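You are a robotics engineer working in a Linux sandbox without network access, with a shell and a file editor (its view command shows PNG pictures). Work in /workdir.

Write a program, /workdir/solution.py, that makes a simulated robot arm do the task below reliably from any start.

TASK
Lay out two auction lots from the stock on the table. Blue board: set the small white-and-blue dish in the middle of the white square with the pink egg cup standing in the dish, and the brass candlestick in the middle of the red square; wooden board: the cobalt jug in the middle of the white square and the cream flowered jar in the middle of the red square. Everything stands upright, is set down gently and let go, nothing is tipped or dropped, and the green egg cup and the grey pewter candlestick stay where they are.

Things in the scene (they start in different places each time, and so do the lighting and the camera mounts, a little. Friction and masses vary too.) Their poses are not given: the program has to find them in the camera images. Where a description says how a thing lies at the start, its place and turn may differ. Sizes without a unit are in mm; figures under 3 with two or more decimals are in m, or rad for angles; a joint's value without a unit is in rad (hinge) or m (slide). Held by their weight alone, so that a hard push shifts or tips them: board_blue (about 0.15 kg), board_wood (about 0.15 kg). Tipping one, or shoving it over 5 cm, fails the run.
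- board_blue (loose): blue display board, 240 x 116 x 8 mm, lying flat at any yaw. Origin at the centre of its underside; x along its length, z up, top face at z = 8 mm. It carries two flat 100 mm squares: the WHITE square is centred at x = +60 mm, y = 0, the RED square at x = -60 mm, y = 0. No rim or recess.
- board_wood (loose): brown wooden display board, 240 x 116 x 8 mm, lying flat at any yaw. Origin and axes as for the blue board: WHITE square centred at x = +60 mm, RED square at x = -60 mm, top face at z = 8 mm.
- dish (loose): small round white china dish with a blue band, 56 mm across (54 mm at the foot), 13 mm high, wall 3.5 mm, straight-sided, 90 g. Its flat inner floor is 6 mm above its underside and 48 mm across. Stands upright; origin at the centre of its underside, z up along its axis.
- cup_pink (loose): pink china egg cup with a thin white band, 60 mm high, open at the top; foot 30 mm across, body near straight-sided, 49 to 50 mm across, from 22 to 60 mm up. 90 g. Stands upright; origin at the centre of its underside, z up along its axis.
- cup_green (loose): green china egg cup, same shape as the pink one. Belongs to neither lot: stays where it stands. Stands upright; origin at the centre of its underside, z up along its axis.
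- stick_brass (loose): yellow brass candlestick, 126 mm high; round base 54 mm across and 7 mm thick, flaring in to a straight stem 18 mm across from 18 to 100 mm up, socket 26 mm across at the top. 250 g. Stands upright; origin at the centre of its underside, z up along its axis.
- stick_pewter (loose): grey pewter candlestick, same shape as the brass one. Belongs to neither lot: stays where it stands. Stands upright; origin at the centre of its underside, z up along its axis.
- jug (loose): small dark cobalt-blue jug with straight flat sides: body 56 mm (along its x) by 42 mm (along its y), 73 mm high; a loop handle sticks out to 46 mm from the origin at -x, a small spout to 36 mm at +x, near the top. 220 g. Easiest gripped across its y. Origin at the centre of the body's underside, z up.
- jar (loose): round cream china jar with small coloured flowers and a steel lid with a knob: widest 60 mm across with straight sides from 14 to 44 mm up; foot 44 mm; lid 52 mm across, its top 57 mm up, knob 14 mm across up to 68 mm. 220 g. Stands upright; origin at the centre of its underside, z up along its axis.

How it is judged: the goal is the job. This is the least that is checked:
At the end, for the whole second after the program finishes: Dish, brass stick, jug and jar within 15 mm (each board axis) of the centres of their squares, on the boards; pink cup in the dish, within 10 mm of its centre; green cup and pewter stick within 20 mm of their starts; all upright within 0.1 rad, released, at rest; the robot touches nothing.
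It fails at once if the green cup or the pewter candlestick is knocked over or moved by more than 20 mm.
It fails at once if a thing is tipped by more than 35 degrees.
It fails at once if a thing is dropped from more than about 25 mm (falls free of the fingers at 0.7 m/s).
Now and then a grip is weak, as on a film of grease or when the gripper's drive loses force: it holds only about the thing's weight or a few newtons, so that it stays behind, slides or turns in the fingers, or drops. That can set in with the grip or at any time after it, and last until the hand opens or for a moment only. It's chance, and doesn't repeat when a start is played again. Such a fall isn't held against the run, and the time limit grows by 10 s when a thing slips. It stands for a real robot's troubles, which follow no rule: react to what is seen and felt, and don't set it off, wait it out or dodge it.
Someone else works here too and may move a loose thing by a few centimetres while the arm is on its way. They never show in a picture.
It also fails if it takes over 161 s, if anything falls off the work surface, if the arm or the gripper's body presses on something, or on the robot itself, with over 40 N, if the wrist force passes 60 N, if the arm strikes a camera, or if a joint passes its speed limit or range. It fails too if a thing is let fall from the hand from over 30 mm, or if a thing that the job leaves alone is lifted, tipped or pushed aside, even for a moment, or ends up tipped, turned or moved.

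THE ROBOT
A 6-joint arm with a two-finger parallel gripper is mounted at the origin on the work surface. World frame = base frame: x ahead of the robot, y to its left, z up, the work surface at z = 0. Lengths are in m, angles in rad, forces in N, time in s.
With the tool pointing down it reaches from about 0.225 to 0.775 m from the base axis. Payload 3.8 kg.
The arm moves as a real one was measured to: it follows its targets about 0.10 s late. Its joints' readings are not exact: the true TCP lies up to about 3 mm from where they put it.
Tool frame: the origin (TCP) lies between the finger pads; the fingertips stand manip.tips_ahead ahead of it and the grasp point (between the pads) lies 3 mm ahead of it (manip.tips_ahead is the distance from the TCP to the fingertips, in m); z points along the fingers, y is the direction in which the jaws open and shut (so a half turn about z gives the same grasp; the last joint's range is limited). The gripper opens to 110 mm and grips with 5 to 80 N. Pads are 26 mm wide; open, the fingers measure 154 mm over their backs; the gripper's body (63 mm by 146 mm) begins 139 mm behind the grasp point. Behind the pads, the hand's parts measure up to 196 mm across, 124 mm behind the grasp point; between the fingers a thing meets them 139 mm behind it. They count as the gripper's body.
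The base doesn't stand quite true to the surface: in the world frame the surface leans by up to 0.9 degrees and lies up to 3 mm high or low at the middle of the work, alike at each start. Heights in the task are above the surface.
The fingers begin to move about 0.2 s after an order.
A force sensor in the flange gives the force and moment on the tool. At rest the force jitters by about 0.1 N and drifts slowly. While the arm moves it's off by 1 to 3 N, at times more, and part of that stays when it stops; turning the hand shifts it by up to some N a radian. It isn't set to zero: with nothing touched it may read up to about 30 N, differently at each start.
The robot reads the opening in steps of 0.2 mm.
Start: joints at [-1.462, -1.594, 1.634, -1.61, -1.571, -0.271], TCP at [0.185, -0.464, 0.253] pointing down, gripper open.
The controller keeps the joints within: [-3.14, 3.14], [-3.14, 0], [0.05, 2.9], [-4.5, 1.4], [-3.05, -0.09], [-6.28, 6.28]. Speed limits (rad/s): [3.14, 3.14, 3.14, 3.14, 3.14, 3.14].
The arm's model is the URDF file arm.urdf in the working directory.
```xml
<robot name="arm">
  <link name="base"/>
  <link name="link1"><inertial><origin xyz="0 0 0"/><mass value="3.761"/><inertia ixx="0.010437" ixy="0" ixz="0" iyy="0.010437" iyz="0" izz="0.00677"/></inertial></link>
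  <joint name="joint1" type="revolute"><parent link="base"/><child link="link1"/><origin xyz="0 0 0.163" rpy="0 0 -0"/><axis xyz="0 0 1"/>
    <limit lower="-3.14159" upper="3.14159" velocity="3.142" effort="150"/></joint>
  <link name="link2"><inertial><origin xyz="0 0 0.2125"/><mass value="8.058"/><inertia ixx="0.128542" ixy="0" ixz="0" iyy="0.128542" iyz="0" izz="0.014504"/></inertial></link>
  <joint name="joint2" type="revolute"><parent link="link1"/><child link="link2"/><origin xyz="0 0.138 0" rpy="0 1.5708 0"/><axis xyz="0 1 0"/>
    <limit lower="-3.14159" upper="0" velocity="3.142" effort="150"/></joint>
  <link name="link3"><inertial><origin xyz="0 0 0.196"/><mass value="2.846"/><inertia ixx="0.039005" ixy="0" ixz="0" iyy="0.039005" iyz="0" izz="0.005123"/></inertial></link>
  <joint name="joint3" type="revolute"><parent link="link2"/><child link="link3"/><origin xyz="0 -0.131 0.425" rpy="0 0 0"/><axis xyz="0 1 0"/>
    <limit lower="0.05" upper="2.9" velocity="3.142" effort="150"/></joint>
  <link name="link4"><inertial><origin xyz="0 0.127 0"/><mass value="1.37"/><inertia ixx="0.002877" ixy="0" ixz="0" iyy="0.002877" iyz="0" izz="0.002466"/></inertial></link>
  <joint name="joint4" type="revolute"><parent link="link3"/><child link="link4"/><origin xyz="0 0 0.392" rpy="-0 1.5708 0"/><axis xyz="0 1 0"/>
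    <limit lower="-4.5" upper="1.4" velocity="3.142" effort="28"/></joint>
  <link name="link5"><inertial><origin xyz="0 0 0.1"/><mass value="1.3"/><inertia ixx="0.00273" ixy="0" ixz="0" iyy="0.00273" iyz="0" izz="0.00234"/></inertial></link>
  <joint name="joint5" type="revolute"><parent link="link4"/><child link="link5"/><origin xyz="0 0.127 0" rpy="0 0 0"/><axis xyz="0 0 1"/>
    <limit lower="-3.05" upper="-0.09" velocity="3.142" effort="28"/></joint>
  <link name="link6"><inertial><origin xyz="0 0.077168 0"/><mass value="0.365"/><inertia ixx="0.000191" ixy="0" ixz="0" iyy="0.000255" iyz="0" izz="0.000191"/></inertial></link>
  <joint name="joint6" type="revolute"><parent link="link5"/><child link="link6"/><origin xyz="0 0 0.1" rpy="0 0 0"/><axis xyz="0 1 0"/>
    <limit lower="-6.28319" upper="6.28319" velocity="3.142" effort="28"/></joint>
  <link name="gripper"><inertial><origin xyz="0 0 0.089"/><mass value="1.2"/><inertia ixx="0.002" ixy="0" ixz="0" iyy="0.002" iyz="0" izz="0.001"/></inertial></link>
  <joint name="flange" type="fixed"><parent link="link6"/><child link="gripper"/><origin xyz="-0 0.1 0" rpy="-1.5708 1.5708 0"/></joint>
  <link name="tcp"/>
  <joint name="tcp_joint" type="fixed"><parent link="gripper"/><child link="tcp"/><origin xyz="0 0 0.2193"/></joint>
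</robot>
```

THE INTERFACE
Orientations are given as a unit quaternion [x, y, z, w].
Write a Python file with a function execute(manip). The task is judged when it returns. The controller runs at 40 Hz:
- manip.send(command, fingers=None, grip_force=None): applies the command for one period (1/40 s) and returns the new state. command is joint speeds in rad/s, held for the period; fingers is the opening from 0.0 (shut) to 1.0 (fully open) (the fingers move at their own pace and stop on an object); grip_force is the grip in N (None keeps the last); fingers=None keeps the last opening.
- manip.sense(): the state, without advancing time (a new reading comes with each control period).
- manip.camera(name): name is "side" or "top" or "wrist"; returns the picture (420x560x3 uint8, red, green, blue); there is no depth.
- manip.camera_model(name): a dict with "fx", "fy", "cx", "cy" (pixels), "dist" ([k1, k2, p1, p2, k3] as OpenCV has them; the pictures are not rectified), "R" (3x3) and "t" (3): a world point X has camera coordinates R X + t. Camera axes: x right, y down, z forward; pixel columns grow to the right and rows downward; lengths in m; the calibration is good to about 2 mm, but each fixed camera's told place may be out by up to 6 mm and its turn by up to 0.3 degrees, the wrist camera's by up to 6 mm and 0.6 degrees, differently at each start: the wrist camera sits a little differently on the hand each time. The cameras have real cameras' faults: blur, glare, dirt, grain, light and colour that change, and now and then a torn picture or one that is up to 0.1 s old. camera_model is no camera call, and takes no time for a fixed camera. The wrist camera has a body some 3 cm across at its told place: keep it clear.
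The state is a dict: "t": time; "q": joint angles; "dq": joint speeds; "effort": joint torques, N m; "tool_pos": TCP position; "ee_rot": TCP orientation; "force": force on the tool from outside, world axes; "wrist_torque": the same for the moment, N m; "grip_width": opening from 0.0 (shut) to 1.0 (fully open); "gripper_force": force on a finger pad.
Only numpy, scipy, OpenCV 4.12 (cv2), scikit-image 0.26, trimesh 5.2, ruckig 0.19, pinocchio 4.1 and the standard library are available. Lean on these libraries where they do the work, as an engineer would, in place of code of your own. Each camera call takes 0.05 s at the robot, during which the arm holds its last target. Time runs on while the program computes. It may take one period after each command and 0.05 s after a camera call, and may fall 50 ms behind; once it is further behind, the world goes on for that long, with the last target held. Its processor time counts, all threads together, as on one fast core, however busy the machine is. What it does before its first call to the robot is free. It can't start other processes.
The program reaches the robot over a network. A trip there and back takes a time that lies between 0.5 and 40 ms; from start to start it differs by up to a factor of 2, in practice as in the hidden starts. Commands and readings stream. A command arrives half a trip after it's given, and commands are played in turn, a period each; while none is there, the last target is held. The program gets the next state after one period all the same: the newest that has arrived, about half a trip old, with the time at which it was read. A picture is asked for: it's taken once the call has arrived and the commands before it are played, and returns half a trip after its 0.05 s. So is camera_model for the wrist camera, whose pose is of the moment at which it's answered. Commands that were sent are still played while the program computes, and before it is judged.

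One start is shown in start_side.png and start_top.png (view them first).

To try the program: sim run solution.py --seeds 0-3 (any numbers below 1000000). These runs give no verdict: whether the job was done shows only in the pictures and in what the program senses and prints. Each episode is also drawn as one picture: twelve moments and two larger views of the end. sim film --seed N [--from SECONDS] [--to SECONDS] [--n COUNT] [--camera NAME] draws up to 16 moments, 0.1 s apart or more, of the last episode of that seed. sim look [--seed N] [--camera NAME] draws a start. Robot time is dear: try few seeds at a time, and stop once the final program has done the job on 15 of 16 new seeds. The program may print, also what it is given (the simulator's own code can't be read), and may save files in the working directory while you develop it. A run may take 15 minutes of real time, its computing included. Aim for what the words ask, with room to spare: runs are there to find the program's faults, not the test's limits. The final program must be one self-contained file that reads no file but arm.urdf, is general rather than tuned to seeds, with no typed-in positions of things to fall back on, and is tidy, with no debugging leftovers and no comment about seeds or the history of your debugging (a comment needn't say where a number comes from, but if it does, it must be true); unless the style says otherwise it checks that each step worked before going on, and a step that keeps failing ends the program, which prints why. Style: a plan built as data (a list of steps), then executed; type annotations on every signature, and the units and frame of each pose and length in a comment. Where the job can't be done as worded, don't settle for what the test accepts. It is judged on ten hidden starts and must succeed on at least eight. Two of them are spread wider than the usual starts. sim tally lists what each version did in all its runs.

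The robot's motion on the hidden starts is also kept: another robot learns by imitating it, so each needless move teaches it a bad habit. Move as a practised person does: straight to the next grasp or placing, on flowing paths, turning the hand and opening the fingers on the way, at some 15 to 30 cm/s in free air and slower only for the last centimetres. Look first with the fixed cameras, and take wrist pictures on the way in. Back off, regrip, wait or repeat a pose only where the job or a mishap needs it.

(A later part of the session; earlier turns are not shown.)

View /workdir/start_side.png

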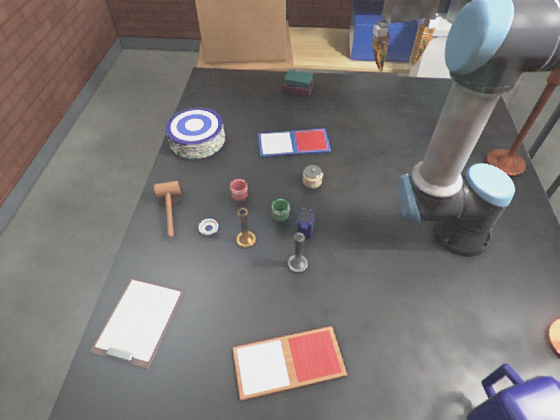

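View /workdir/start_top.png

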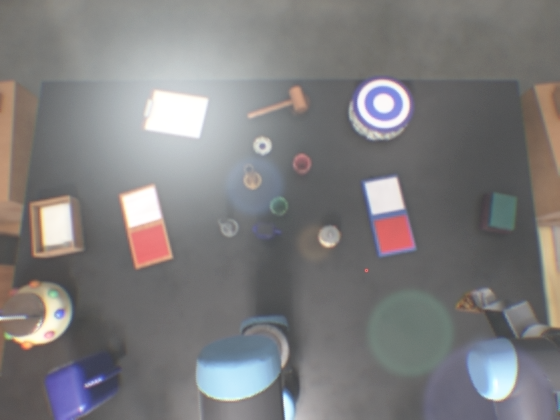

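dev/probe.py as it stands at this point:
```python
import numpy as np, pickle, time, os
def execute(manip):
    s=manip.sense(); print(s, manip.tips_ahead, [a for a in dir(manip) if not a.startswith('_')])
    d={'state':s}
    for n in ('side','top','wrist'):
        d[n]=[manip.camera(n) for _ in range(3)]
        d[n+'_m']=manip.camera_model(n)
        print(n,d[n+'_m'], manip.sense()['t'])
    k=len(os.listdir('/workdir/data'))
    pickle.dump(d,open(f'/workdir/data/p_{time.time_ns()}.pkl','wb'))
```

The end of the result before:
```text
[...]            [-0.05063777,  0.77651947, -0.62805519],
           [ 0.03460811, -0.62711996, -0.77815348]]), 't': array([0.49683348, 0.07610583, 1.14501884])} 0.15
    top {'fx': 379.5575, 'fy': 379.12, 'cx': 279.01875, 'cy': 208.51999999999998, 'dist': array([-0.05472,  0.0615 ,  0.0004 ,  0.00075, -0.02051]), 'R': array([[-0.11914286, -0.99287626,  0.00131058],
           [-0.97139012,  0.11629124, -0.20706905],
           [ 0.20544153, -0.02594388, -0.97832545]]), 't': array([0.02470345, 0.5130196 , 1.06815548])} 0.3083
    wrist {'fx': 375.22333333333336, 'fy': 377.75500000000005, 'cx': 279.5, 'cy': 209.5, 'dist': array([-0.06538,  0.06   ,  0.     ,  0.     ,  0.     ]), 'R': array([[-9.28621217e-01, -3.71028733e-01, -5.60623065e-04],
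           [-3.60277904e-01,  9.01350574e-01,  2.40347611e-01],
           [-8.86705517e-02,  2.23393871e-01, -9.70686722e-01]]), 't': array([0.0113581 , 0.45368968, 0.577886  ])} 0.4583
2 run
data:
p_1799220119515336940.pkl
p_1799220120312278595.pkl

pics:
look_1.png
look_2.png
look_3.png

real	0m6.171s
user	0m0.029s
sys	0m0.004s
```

```bash
cd /workdir; sed -i '/print(/d' dev/probe.py; sed -i 's/^def execute(manip):/def execute(manip):\n    s=manip.sense()/' dev/probe.py; cat dev/probe.py; sim run dev/probe.py --seeds 2-31 | tail -3; i=0; for f in $(ls data/p_*.pkl); do mv $f data/s$i.pkl; i=$((i+1)); done; ls data
cat > dev/mont.py <<'E'
import pickle,cv2,numpy as np
D=[pickle.load(open(f'data/s{i}.pkl','rb')) for i in range(32)]
for n in ('side','top','wrist'):
  for k in range(2):
    ims=[d[n][0] for d in D[16*k:16*k+16]]
    if n=='side': ims=[i[70:420,100:440] for i in ims]
    if n=='top': ims=[i[60:340,70:480] for i in ims]
    if n=='wrist': ims=[cv2.resize(i,(420,315)) for i in ims]
    M=np.vstack([np.hstack(ims[4*r:4*r+4]) for r in range(4)])
    cv2.imwrite(f'pics/m_{n}{k}.png',M[...,::-1])
for n in ('side','top'):
  print(n,np.round([-d[n+'_m']['R'].T@d[n+'_m']['t'] for d in D[:8]],3))
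E
python dev/mont.py
```

```text
import numpy as np, pickle, time, os
def execute(manip):
    s=manip.sense()
    d={'state':s}
    for n in ('side','top','wrist'):
        d[n]=[manip.camera(n) for _ in range(3)]
        d[n+'_m']=manip.camera_model(n)
    k=len(os.listdir('/workdir/data'))
    pickle.dump(d,open(f'/workdir/data/p_{time.time_ns()}.pkl','wb'))
seed 31: ran (1.76 s)
  peaks (forces smoothed over 0.04 s; joint_speed as a share of its limit): {'wrist_N': 0.03, 'joint_speed': 0.0}
30 run
s0.pkl
s1.pkl
s10.pkl
s11.pkl
s12.pkl
s13.pkl
s14.pkl
s15.pkl
s16.pkl
s17.pkl
s18.pkl
s19.pkl
s2.pkl
s20.pkl
s21.pkl
s22.pkl
s23.pkl
s24.pkl
s25.pkl
s26.pkl
s27.pkl
s28.pkl
s29.pkl
s3.pkl
s30.pkl
s31.pkl
s4.pkl
s5.pkl
s6.pkl
s7.pkl
s8.pkl
s9.pkl
side [[0.46  0.689 0.936]
 [0.444 0.692 0.941]
 [0.445 0.7   0.945]
 [0.461 0.702 0.933]
 [0.437 0.701 0.935]
 [0.45  0.689 0.955]
 [0.445 0.716 0.927]
 [0.436 0.686 0.935]]
top [[ 0.282 -0.007  1.151]
 [ 0.283 -0.028  1.169]
 [ 0.28  -0.036  1.153]
 [ 0.309 -0.04   1.185]
 [ 0.299 -0.037  1.175]
 [ 0.286 -0.028  1.183]
 [ 0.277 -0.023  1.149]
 [ 0.267 -0.028  1.16 ]]
```

View /workdir/pics/m_side0.png

View /workdir/pics/m_top0.png

View /workdir/pics/m_wrist0.png

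View /workdir/pics/m_side1.png

View /workdir/pics/m_top1.png

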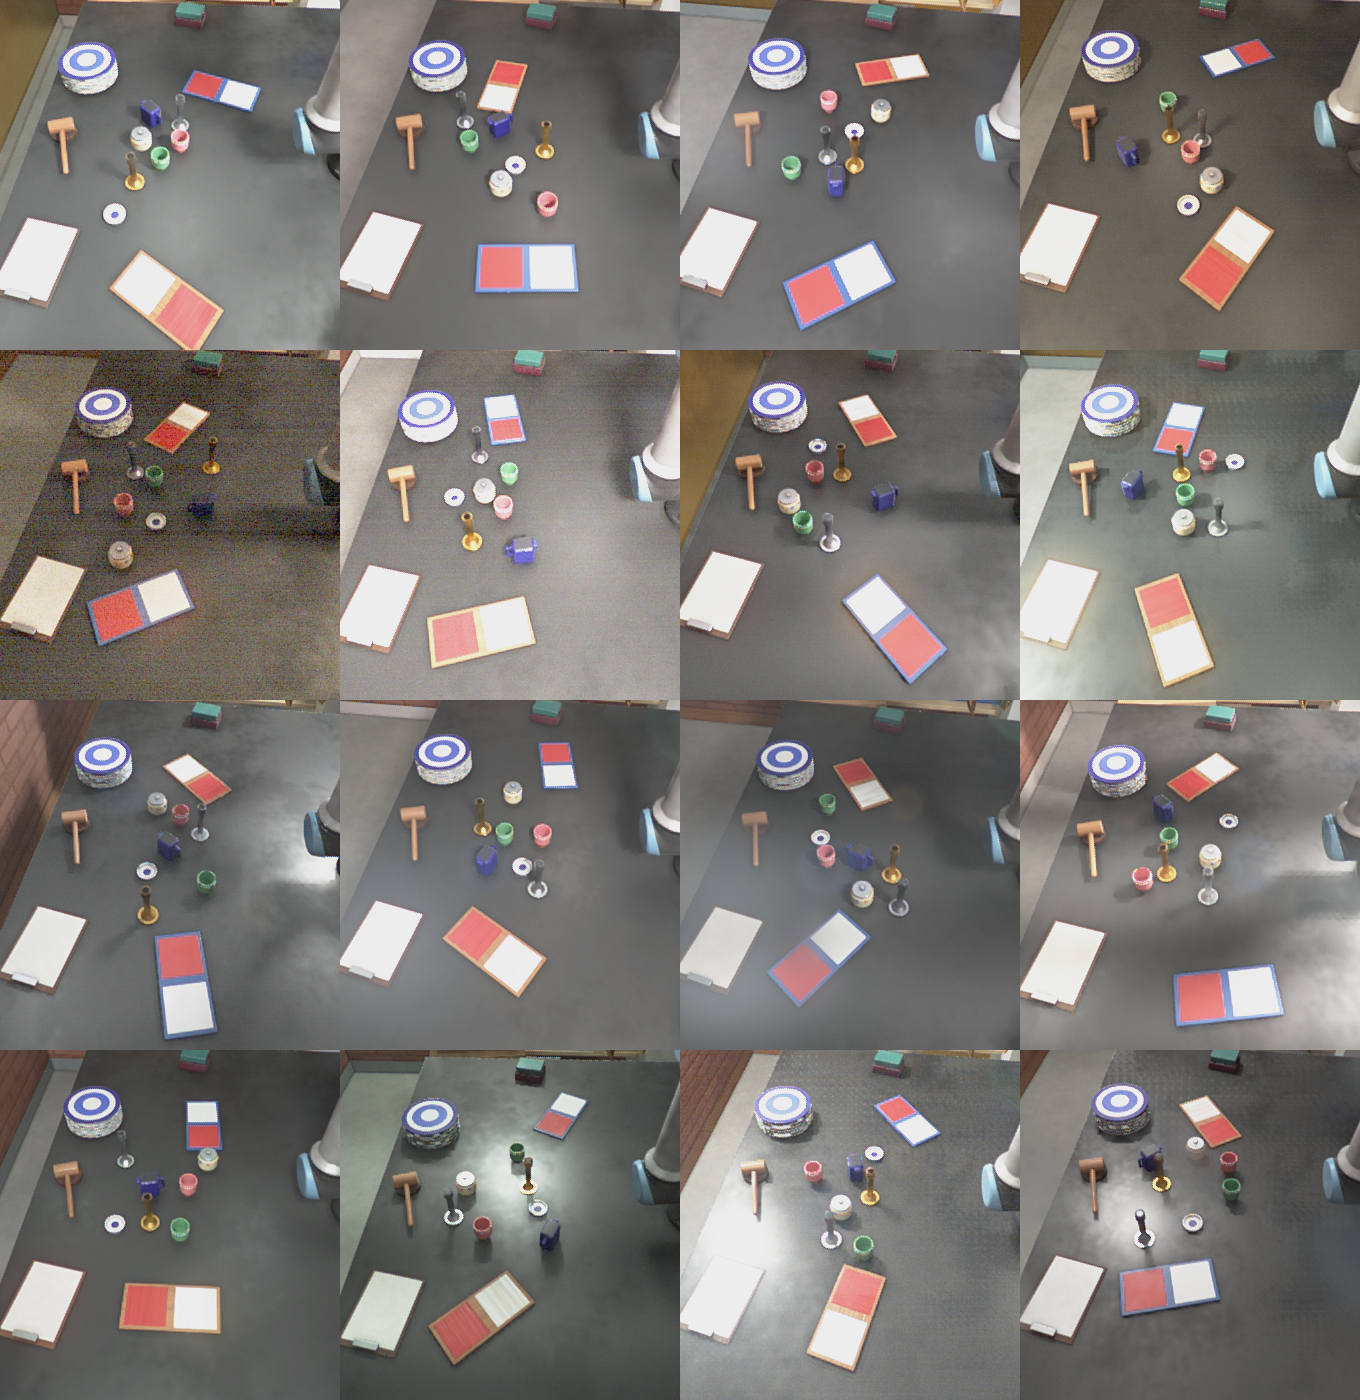

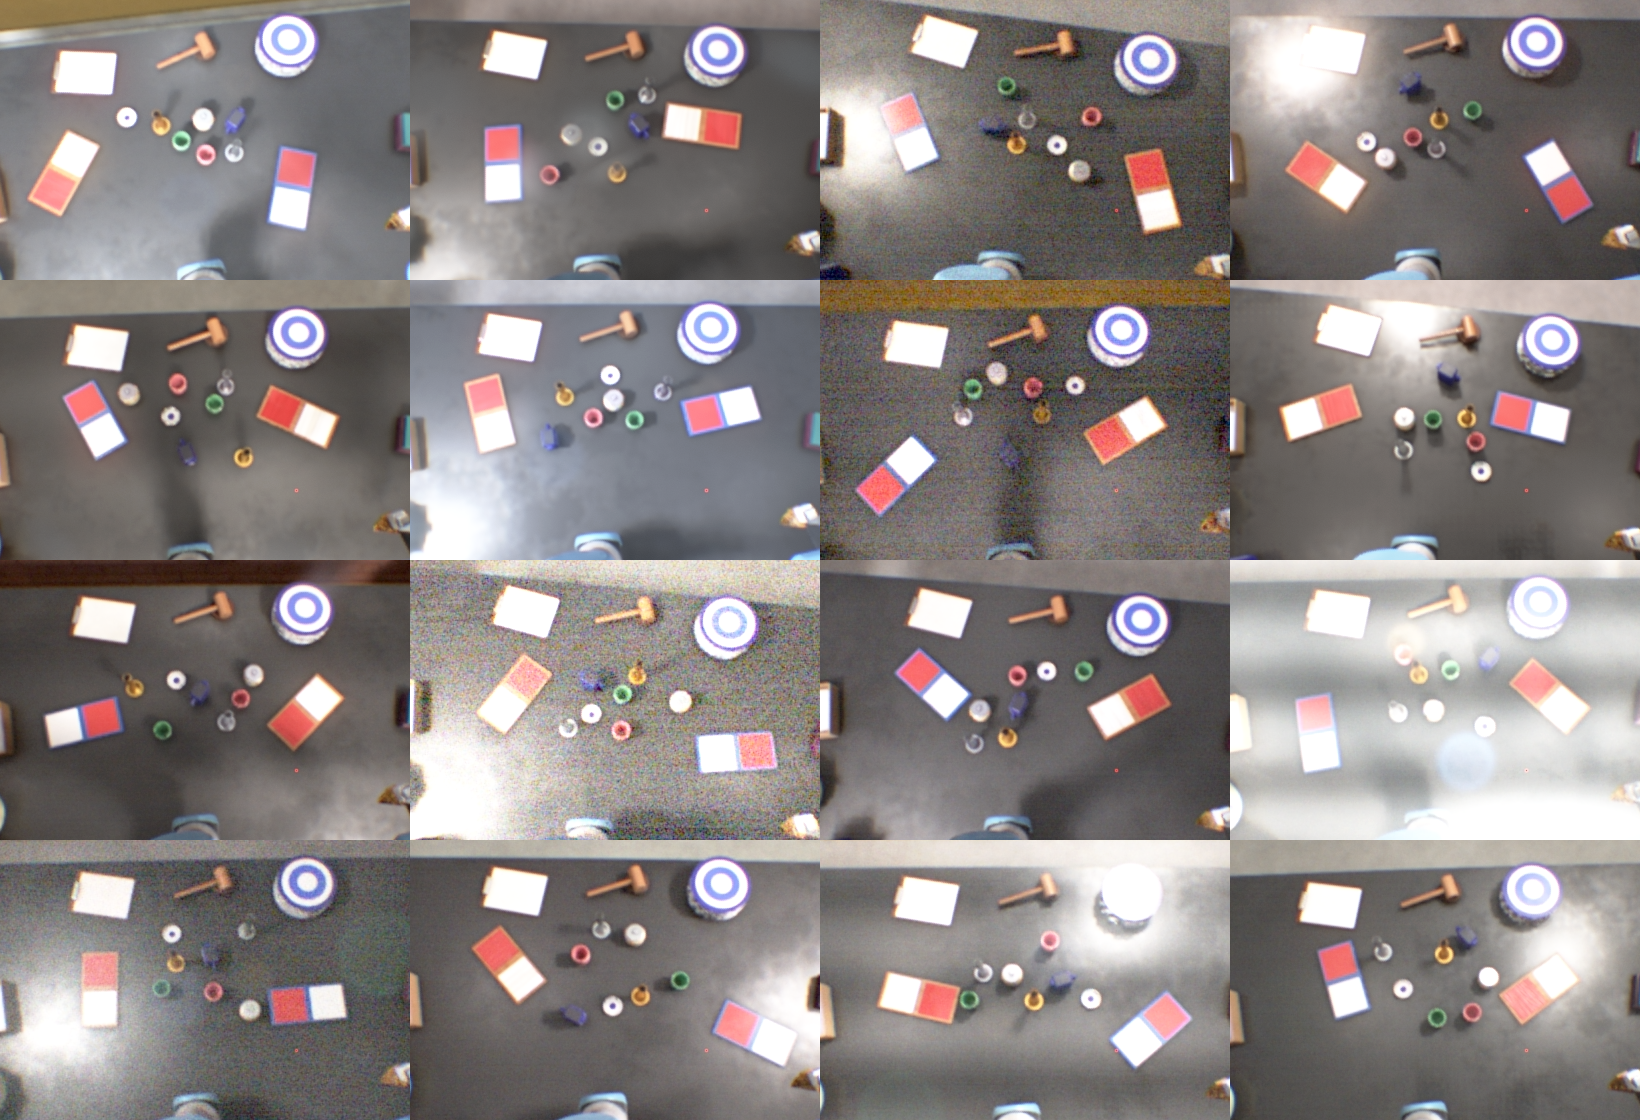

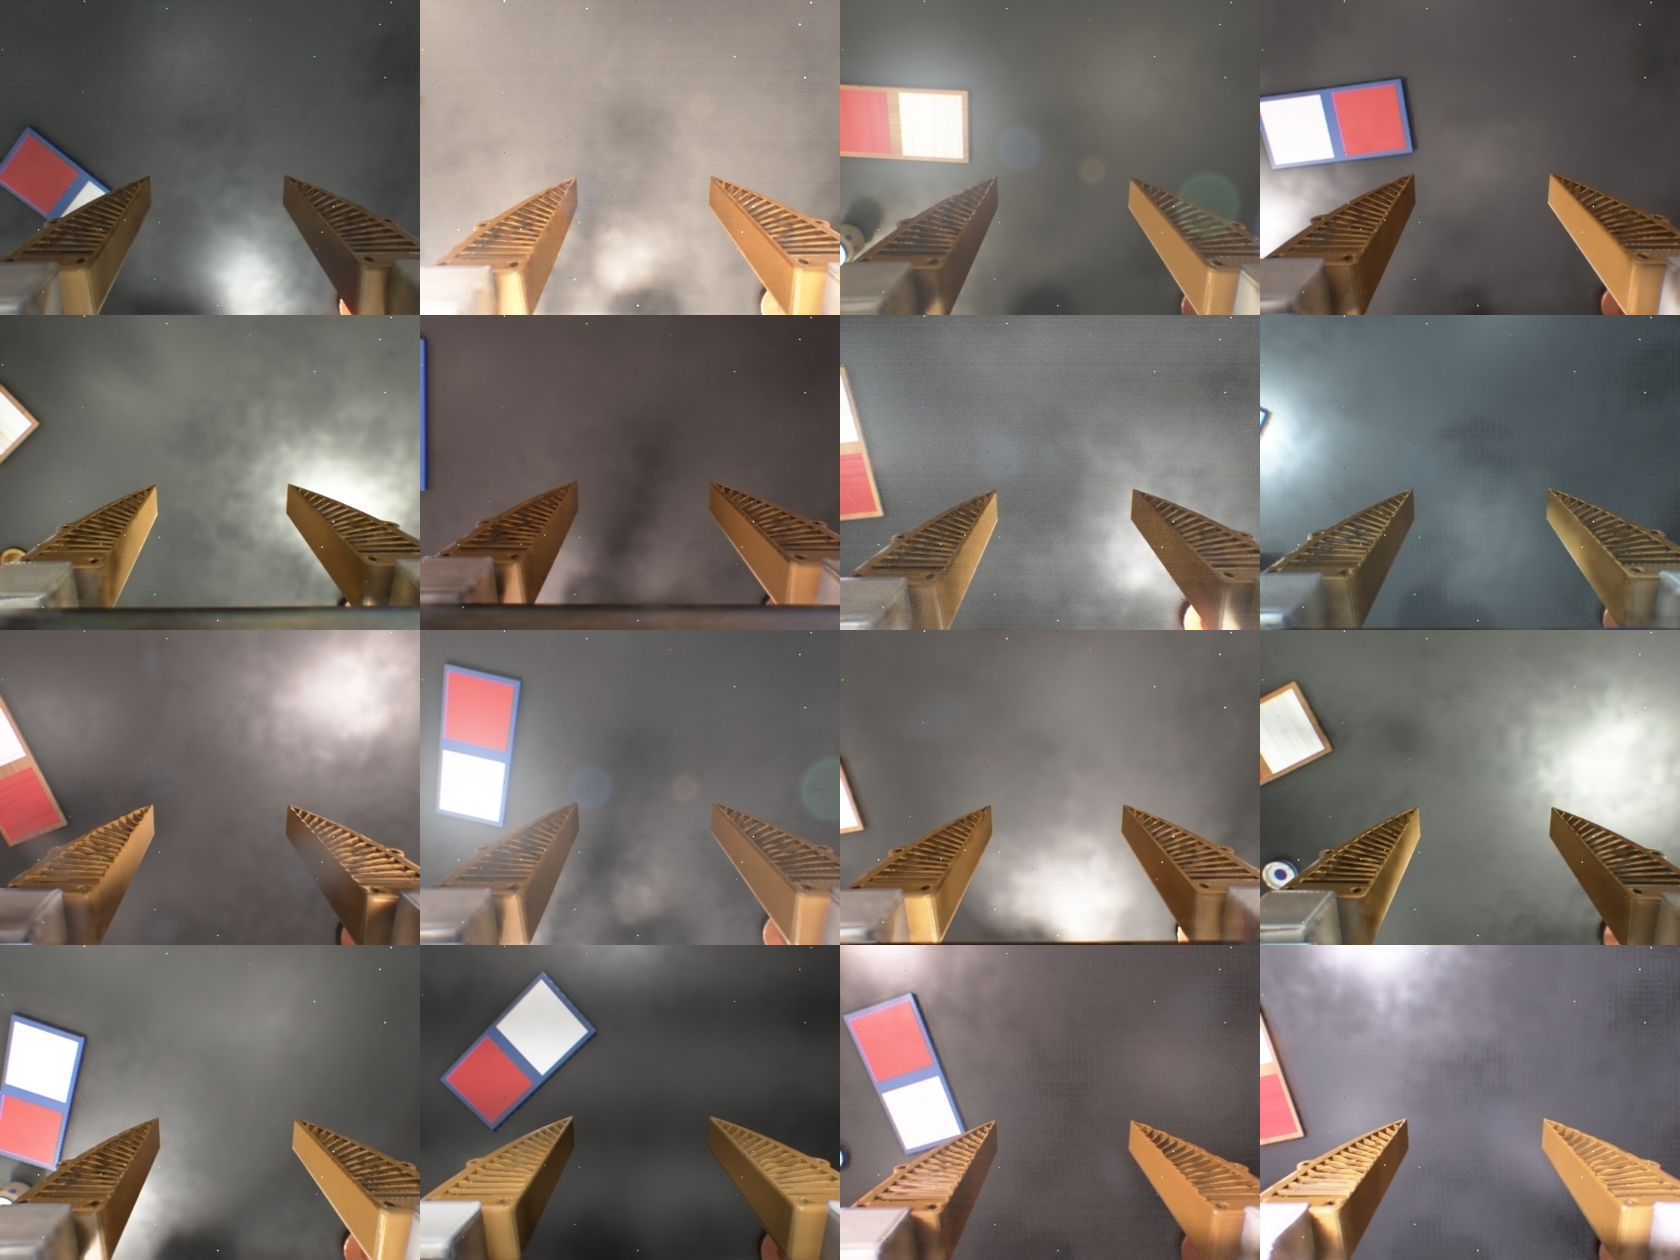

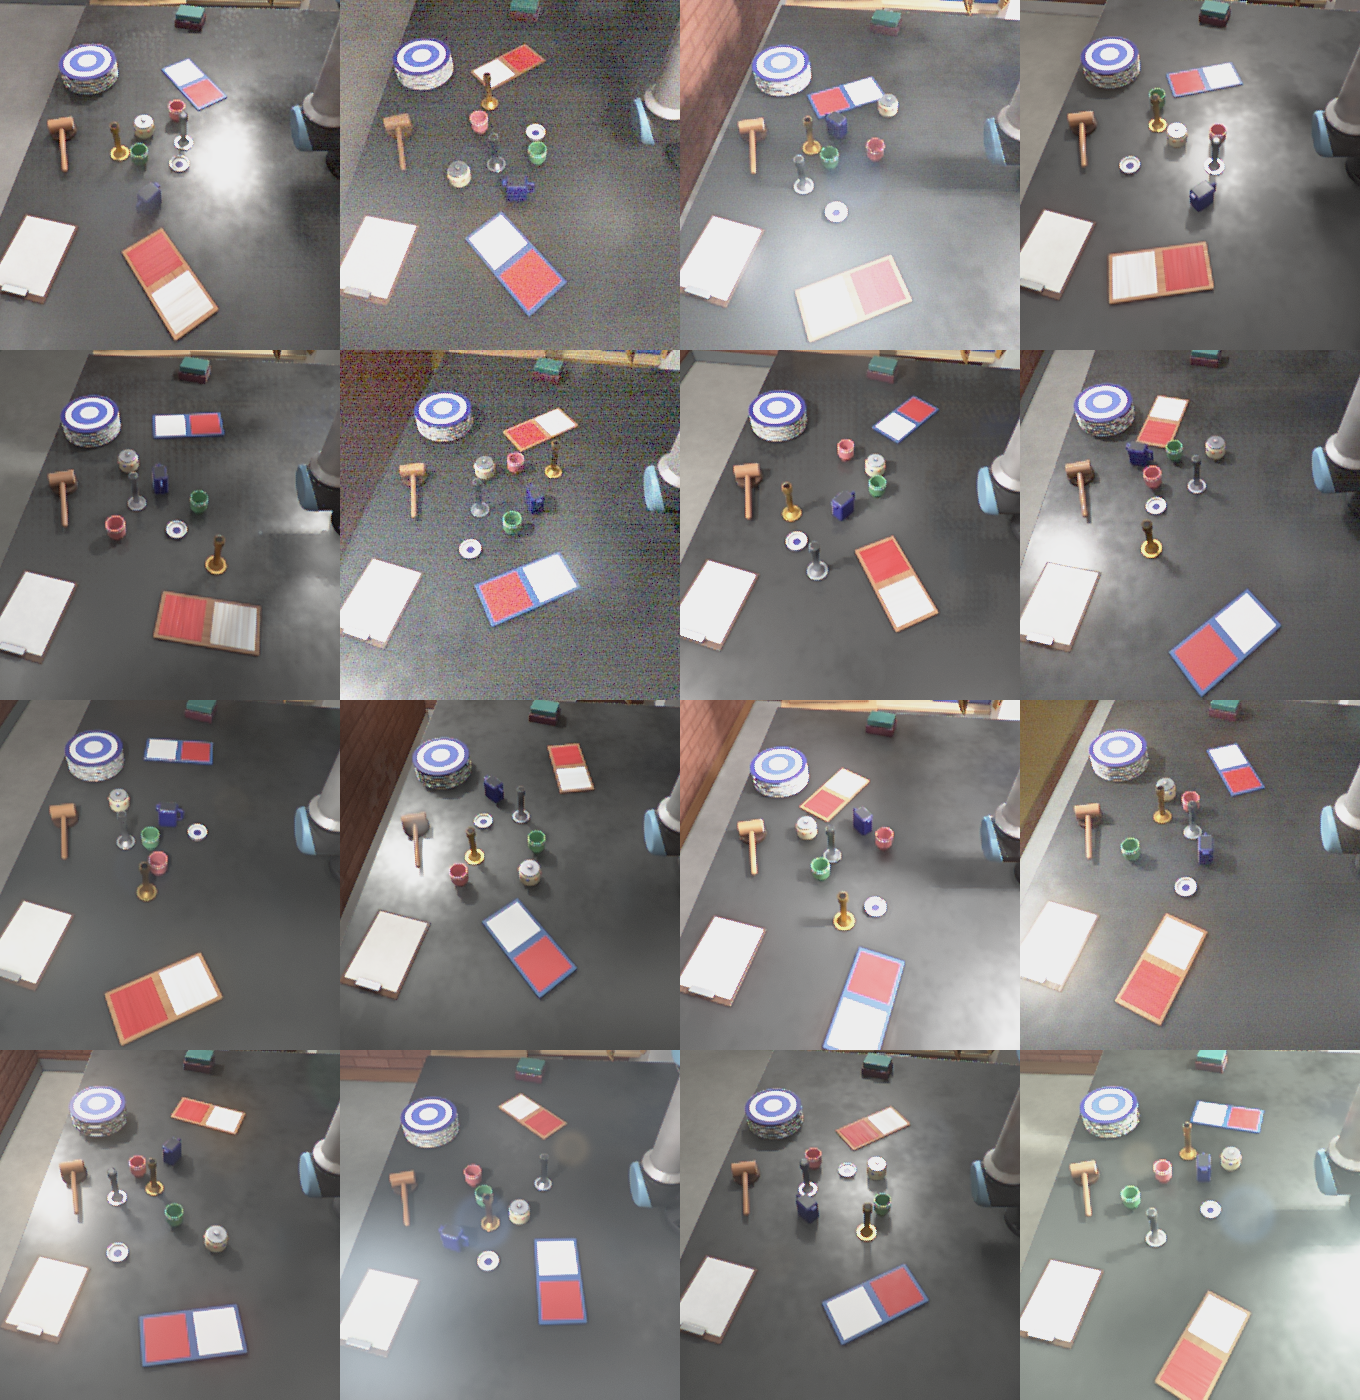

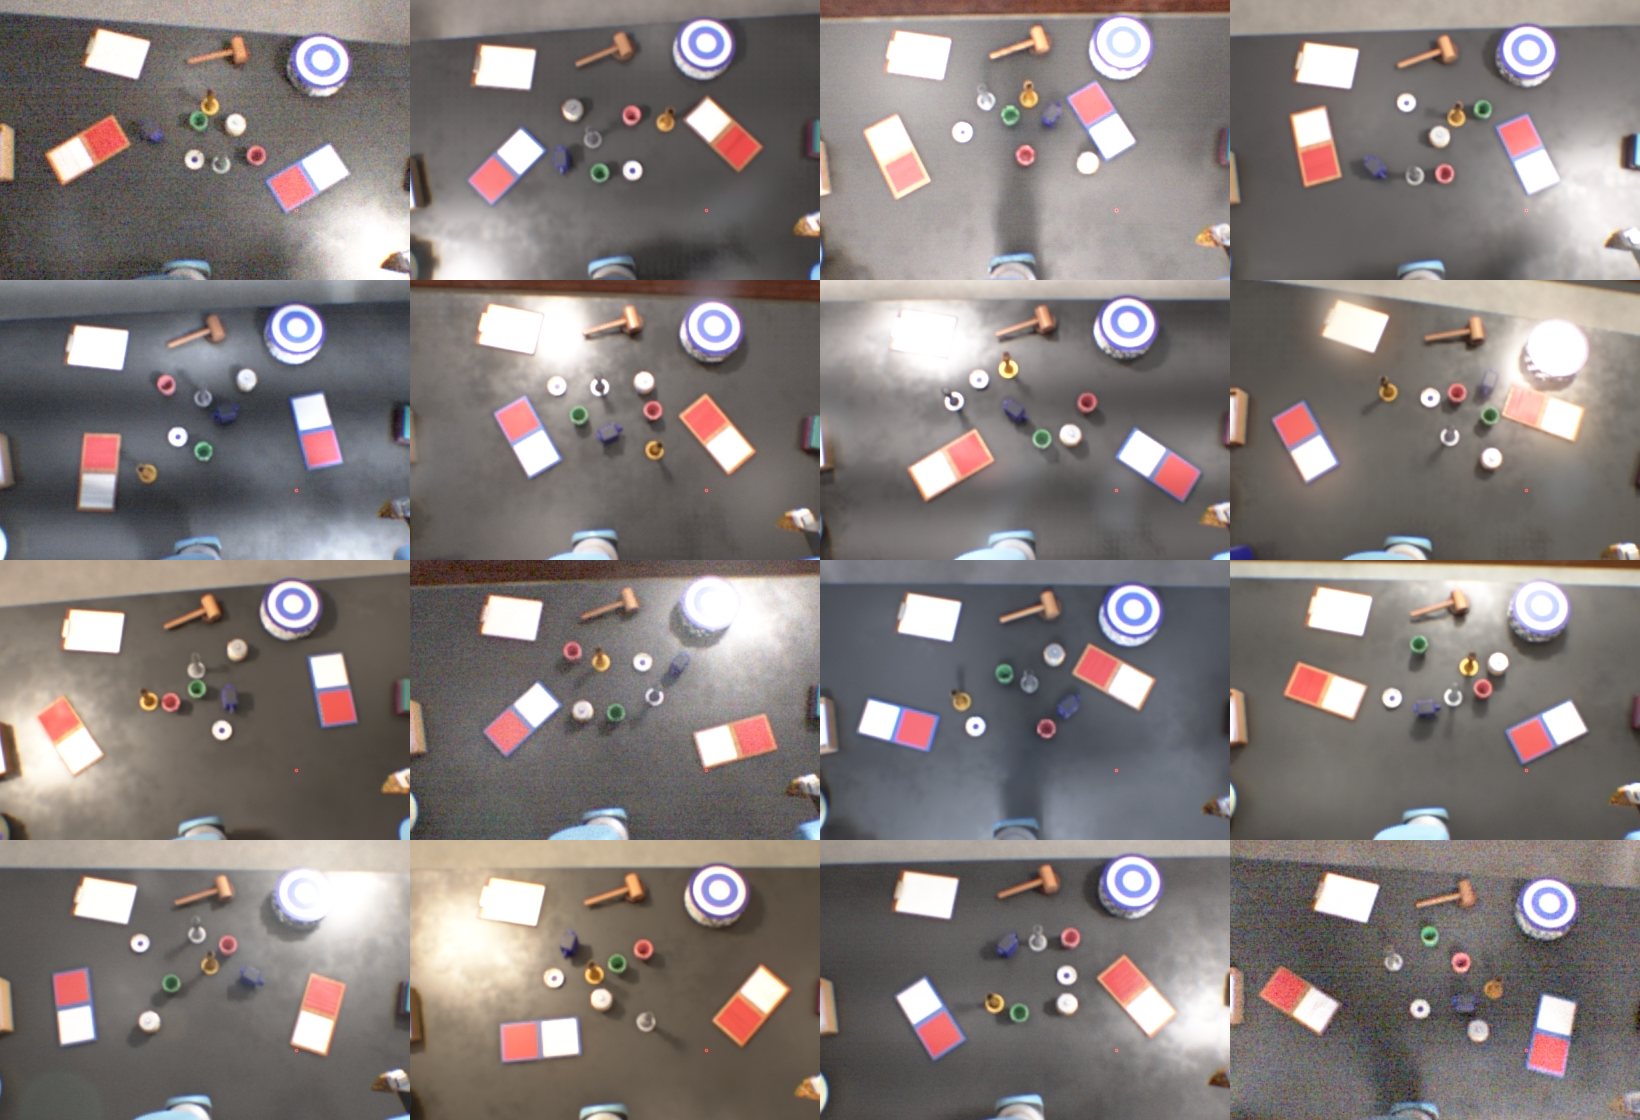

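```bash
cd /workdir; cat > dev/probe2.py <<'E'
import numpy as np, pickle, time, pinocchio as pin
M=pin.buildModelFromUrdf('arm.urdf'); Dt=M.createData(); F=M.getFrameId('tcp')
def rot(y): c,s=np.cos(y),np.sin(y); return np.array([[c,s,0],[s,-c,0],[0,0,-1.]])
def ik(q,p):
    for _ in range(3):
        pin.framesForwardKinematics(M,Dt,q); T=Dt.oMf[F]
        e=np.r_[p[:3]-T.translation,pin.log3(rot(p[3])@T.rotation.T)]
        q=q+np.linalg.solve(pin.computeFrameJacobian(M,Dt,q,F,pin.LOCAL_WORLD_ALIGNED),e)
    return q
def execute(manip):
    s=manip.sense(); q=s['q'].copy(); log=[]; pics=[]
    pin.framesForwardKinematics(M,Dt,q); T=Dt.oMf[F]; p=np.r_[T.translation,np.arctan2(T.rotation[1,0],T.rotation[0,0])]
    print(p, s['tool_pos'])
    def shot(n):
        t0=manip.sense()['t']; im=manip.camera(n); s=manip.sense(); pics.append((n,im,manip.camera_model(n),s,t0))
    for n in ('side','top','wrist'): shot(n)
    def go(g,T,f=None):
        nonlocal q,p
        p0=p.copy(); n=int(T*40)
        for i in range(1,n+1):
            u=i/n; p=p0+(np.array(g)-p0)*(10*u**3-15*u**4+6*u**5); qn=ik(q,p)
            s=manip.send((qn-q)*40,fingers=f,grip_force=30); q=qn; log.append((p.copy(),q.copy(),s,f))
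    for g,T,f in (([.47,-.1,.2,2.6],2.5,1.),([.5,.08,.18,3.14],1.5,.7),([.42,0,.18,4.3],1.5,.4)):
        go(g,T,f); go(g,.4,f); shot('wrist'); shot('top'); shot('side')
    go(g,1.,0.); shot('wrist'); go(g,1.3,1.)
    pickle.dump((log,pics),open(f'/workdir/data/w_{time.time_ns()}.pkl','wb'))
E
sim run dev/probe2.py --seeds 0-2; i=0; for f in $(ls data/w_*.pkl); do mv $f data/w$i.pkl; i=$((i+1)); done
cat > dev/v2.py <<'E'
import pickle,cv2,numpy as np
rows=[]
for i in range(3):
    log,pics=pickle.load(open(f'data/w{i}.pkl','rb'))
    w=[p[1] for p in pics if p[0]=='wrist'][1:4]; rows.append(np.hstack(w))
    print([(p[0],round(p[3]['t']-p[4],3)) for p in pics])
cv2.imwrite('pics/w.png',np.vstack(rows)[...,::-1])
np.set_printoptions(precision=4,suppress=True,linewidth=200)
for p,q,s,f in log[:116:4]+log[-92::3]: print(round(s['t'],3),p[:3],(s['tool_pos']-p[:3])*1000,s['force'].round(2),f,round(s['grip_width']*110,1),round(s['gripper_force'],1))
E
python dev/v2.py; python -c "import matplotlib"
```

View /workdir/pics/w.png

```text
seed 0: ran (10.96 s)
  peaks (forces smoothed over 0.04 s; joint_speed as a share of its limit): {'wrist_N': 0.72, 'joint_speed': 0.54}
  printed:
    [ 0.1853686  -0.46436295  0.25309345  1.95058898] [ 0.18536794 -0.46436409  0.25309558]
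seed 1: ran (10.97 s)
  peaks (forces smoothed over 0.04 s; joint_speed as a share of its limit): {'wrist_N': 0.72, 'joint_speed': 0.54}
  printed:
    [ 0.1853746  -0.46436472  0.25309935  1.95058898] [ 0.18537395 -0.46436586  0.25310148]
seed 2: ran (10.97 s)
  peaks (forces smoothed over 0.04 s; joint_speed as a share of its limit): {'wrist_N': 0.72, 'joint_speed': 0.54}; upsets: ['dish was moved 19 mm at 2.4 s']
  printed:
    [ 0.1853746  -0.46436472  0.25309935  1.95058898] [ 0.18537395 -0.46436586  0.25310148]
seed 0 drawn, picture: /workdir/pics/film_35_0.png
seed 1 drawn, picture: /workdir/pics/film_35_1.png
seed 2 drawn, picture: /workdir/pics/film_35_2.png
3 run
[('side', 0.05), ('top', 0.05), ('wrist', 0.05), ('wrist', 0.05), ('top', 0.058), ('side', 0.05), ('wrist', 0.05), ('top', 0.05), ('side', 0.05), ('wrist', 0.05), ('top', 0.05), ('side', 0.05), ('wrist', 0.05)]
[('side', 0.05), ('top', 0.05), ('wrist', 0.05), ('wrist', 0.058), ('top', 0.05), ('side', 0.05), ('wrist', 0.05), ('top', 0.05), ('side', 0.05), ('wrist', 0.05), ('top', 0.05), ('side', 0.05), ('wrist', 0.05)]
[('side', 0.05), ('top', 0.05), ('wrist', 0.05), ('wrist', 0.05), ('top', 0.05), ('side', 0.05), ('wrist', 0.05), ('top', 0.058), ('side', 0.05), ('wrist', 0.05), ('top', 0.05), ('side', 0.05), ('wrist', 0.05)]
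0.183 [ 0.1854 -0.4644  0.2531] [-0.0035 -0.0047  0.0027] [-0.37 -2.57 -9.72] 1.0 109.9 0.0
0.283 [ 0.1857 -0.4639  0.253 ] [-0.2669 -0.3644  0.0546] [ -0.52  -2.52 -10.  ] 1.0 109.9 0.0
0.383 [ 0.1872 -0.4621  0.2528] [-1.2685 -1.6257  0.22  ] [-0.61 -2.87 -9.9 ] 1.0 109.9 0.0
0.483 [ 0.1905 -0.4578  0.2521] [-2.8688 -3.6653  0.5055] [-0.55 -2.86 -9.88] 1.0 109.9 0.0
0.583 [ 0.196  -0.4507  0.2511] [-4.8879 -6.2425  0.8386] [-0.34 -3.16 -9.63] 1.0 109.9 0.0
0.683 [ 0.2041 -0.4404  0.2496] [-7.1527 -9.176   1.2845] [-0.51 -3.12 -9.31] 1.0 109.9 0.0
0.783 [ 0.2148 -0.4266  0.2476] [ -9.4876 -12.2197   1.7288] [-1.43 -3.93 -9.4 ] 1.0 109.9 0.0
0.883 [ 0.2281 -0.4097  0.2451] [-11.7705 -15.2085   2.1782] [ 0.08 -3.57 -9.16] 1.0 109.9 0.0
0.983 [ 0.2437 -0.3897  0.2422] [-13.8649 -17.9843   2.5903] [-1.16 -3.1  -8.66] 1.0 109.9 0.0
1.083 [ 0.2614 -0.3671  0.2389] [-15.6842 -20.4215   2.961 ] [-0.48 -3.97 -9.96] 1.0 109.9 0.0
1.183 [ 0.2807 -0.3424  0.2353] [-17.157  -22.4136   3.2678] [ -1.68  -3.8  -10.35] 1.0 109.9 0.0
1.283 [ 0.3012 -0.3161  0.2315] [-18.2254 -23.8747   3.4892] [-0.6  -4.28 -9.83] 1.0 109.9 0.0
1.383 [ 0.3224 -0.289   0.2275] [-18.8401 -24.7439   3.6139] [ -0.37  -2.96 -11.19] 1.0 109.9 0.0
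1.483 [ 0.3437 -0.2617  0.2236] [-19.0007 -24.9939   3.662 ] [  0.45  -2.68 -11.08] 1.0 109.9 0.0
1.583 [ 0.3646 -0.235   0.2197] [-18.6898 -24.5949   3.6055] [-0.46 -1.26 -9.95] 1.0 109.9 0.0
1.683 [ 0.3845 -0.2094  0.2159] [-17.9098 -23.5812   3.4458] [ -0.16  -2.31 -10.54] 1.0 109.9 0.0
1.783 [ 0.4031 -0.1857  0.2125] [-16.7137 -21.9513   3.2256] [ -0.04  -1.52 -10.64] 1.0 109.9 0.0
1.883 [ 0.4197 -0.1643  0.2094] [-15.1192 -19.8196   2.9217] [ 0.04 -1.65 -9.03] 1.0 109.9 0.0
1.983 [ 0.4342 -0.1458  0.2067] [-13.1958 -17.2357   2.5494] [ -0.68  -1.05 -10.2 ] 1.0 109.9 0.0
2.083 [ 0.4462 -0.1304  0.2044] [-11.0317 -14.3502   2.1115] [ 0.24 -1.4  -9.98] 1.0 109.9 0.0
2.183 [ 0.4556 -0.1184  0.2027] [ -8.7276 -11.2874   1.6513] [ 0.39 -0.01 -9.91] 1.0 109.9 0.0
2.283 [ 0.4624 -0.1097  0.2014] [-6.4037 -8.2388  1.1933] [ 0.83 -1.59 -9.97] 1.0 109.9 0.0
2.383 [ 0.4668 -0.1041  0.2006] [-4.212  -5.3808  0.7711] [-0.54 -1.56 -9.89] 1.0 109.9 0.0
2.483 [ 0.4691 -0.1011  0.2002] [-2.3184 -2.9193  0.4296] [ -0.12  -1.41 -10.21] 1.0 109.9 0.0
2.583 [ 0.4699 -0.1001  0.2   ] [-0.9027 -1.1012  0.1517] [-0.35 -1.41 -9.86] 1.0 109.9 0.0
2.683 [ 0.47 -0.1   0.2 ] [-0.1692 -0.1788  0.0131] [-0.5  -1.74 -9.6 ] 1.0 109.9 0.0
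2.783 [ 0.47 -0.1   0.2 ] [-0.0213 -0.0049 -0.0105] [-0.11 -1.94 -9.55] 1.0 109.9 0.0
2.883 [ 0.47 -0.1   0.2 ] [-0.0031 -0.0002 -0.0028] [-0.18 -1.79 -9.44] 1.0 109.9 0.0
2.983 [ 0.47 -0.1   0.2 ] [-0.0035  0.0001  0.0027] [-0.32 -2.04 -9.48] 1.0 109.9 0.0
7.342 [0.42 0.   0.18] [ 0.0004 -0.0046  0.0015] [-2.22  0.36 -9.81] 0.0 44.1 0.0
7.417 [0.42 0.   0.18] [ 0.0004 -0.0046  0.0015] [-1.82  0.35 -9.86] 0.0 44.1 0.0
7.492 [0.42 0.   0.18] [ 0.0016 -0.0009  0.0015] [-2.01  0.36 -9.57] 0.0 44.1 0.0
7.567 [0.42 0.   0.18] [-0.0043 -0.003   0.0005] [-2.05  0.41 -9.63] 0.0 35.0 0.0
7.642 [0.42 0.   0.18] [ 0.0007  0.0044 -0.0031] [-1.8   0.37 -9.74] 0.0 10.7 0.0
7.717 [0.42 0.   0.18] [ 0.0016 -0.0009  0.0015] [-1.87  0.45 -9.81] 0.0 2.2 0.0
7.792 [0.42 0.   0.18] [ 0.0004 -0.0046  0.0015] [-2.04  0.45 -9.63] 0.0 0.4 0.0
7.867 [0.42 0.   0.18] [ 0.0016 -0.0009  0.0015] [-2.09  0.49 -9.69] 0.0 0.4 0.0
7.942 [0.42 0.   0.18] [ 0.0002 -0.0045  0.0063] [-1.83  0.25 -9.77] 0.0 0.4 0.0
8.017 [0.42 0.   0.18] [ 0.0004 -0.0046  0.0015] [-2.1   0.26 -9.69] 0.0 0.4 0.0
8.092 [0.42 0.   0.18] [ 0.0002 -0.0045  0.0063] [-2.06  0.44 -9.62] 0.0 0.4 0.0
8.167 [0.42 0.   0.18] [-0.0041 -0.003  -0.0043] [-1.91  0.28 -9.75] 0.0 0.4 0.0
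8.242 [0.42 0.   0.18] [ 0.0004 -0.0046  0.0015] [-2.05  0.4  -9.76] 0.0 0.4 0.0
8.317 [0.42 0.   0.18] [ 0.0005 -0.0006  0.0017] [-1.93  0.35 -9.74] 0.0 0.4 0.0
8.45 [0.42 0.   0.18] [0.0002 0.0005 0.0063] [-1.98  0.33 -9.75] 1.0 0.4 0.0
8.525 [0.42 0.   0.18] [-0.0041 -0.003  -0.0043] [-1.8   0.41 -9.88] 1.0 0.4 0.0
8.6 [0.42 0.   0.18] [ 0.0016 -0.0009  0.0015] [-1.96  0.26 -9.67] 1.0 3.4 0.0
8.675 [0.42 0.   0.18] [ 0.0002 -0.0045  0.0063] [-1.87  0.45 -9.7 ] 1.0 26.3 0.0
8.75 [0.42 0.   0.18] [0.0002 0.0005 0.0063] [-2.09  0.32 -9.76] 1.0 56.0 0.0
8.825 [0.42 0.   0.18] [-0.0005 -0.0043 -0.0031] [-1.76  0.27 -9.75] 1.0 86.9 0.0
8.9 [0.42 0.   0.18] [-0.0031  0.0057  0.0005] [-1.87  0.39 -9.93] 1.0 105.1 0.0
8.975 [0.42 0.   0.18] [ 0.0004 -0.0046  0.0015] [-1.86  0.17 -9.63] 1.0 108.9 0.0
9.05 [0.42 0.   0.18] [-0.001  -0.0081  0.0063] [-1.79  0.21 -9.78] 1.0 109.7 0.0
9.125 [0.42 0.   0.18] [ 0.0004 -0.0046  0.0015] [-1.8   0.21 -9.78] 1.0 109.9 0.0
9.2 [0.42 0.   0.18] [ 0.0004 -0.0046  0.0015] [-2.04  0.39 -9.69] 1.0 109.9 0.0
9.275 [0.42 0.   0.18] [ 0.0039 -0.0057  0.0075] [-1.71  0.27 -9.75] 1.0 109.9 0.0
9.35 [0.42 0.   0.18] [0.0051 0.003  0.0075] [-1.84  0.39 -9.83] 1.0 109.9 0.0
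9.425 [0.42 0.   0.18] [-0.0034 -0.0033  0.0051] [-1.99  0.27 -9.68] 1.0 109.9 0.0
9.5 [0.42 0.   0.18] [0.0002 0.0005 0.0063] [-1.76  0.46 -9.77] 1.0 109.9 0.0
9.575 [0.42 0.   0.18] [ 0.0041 -0.0058  0.0027] [-2.    0.24 -9.76] 1.0 109.9 0.0
9.65 [0.42 0.   0.18] [ 0.0014 -0.0009  0.0063] [-2.02  0.26 -9.73] 1.0 109.9 0.0
Traceback (most recent call last):
  File "<string>", line 1, in <module>
    import matplotlib
ModuleNotFoundError: No module named 'matplotlib'
```

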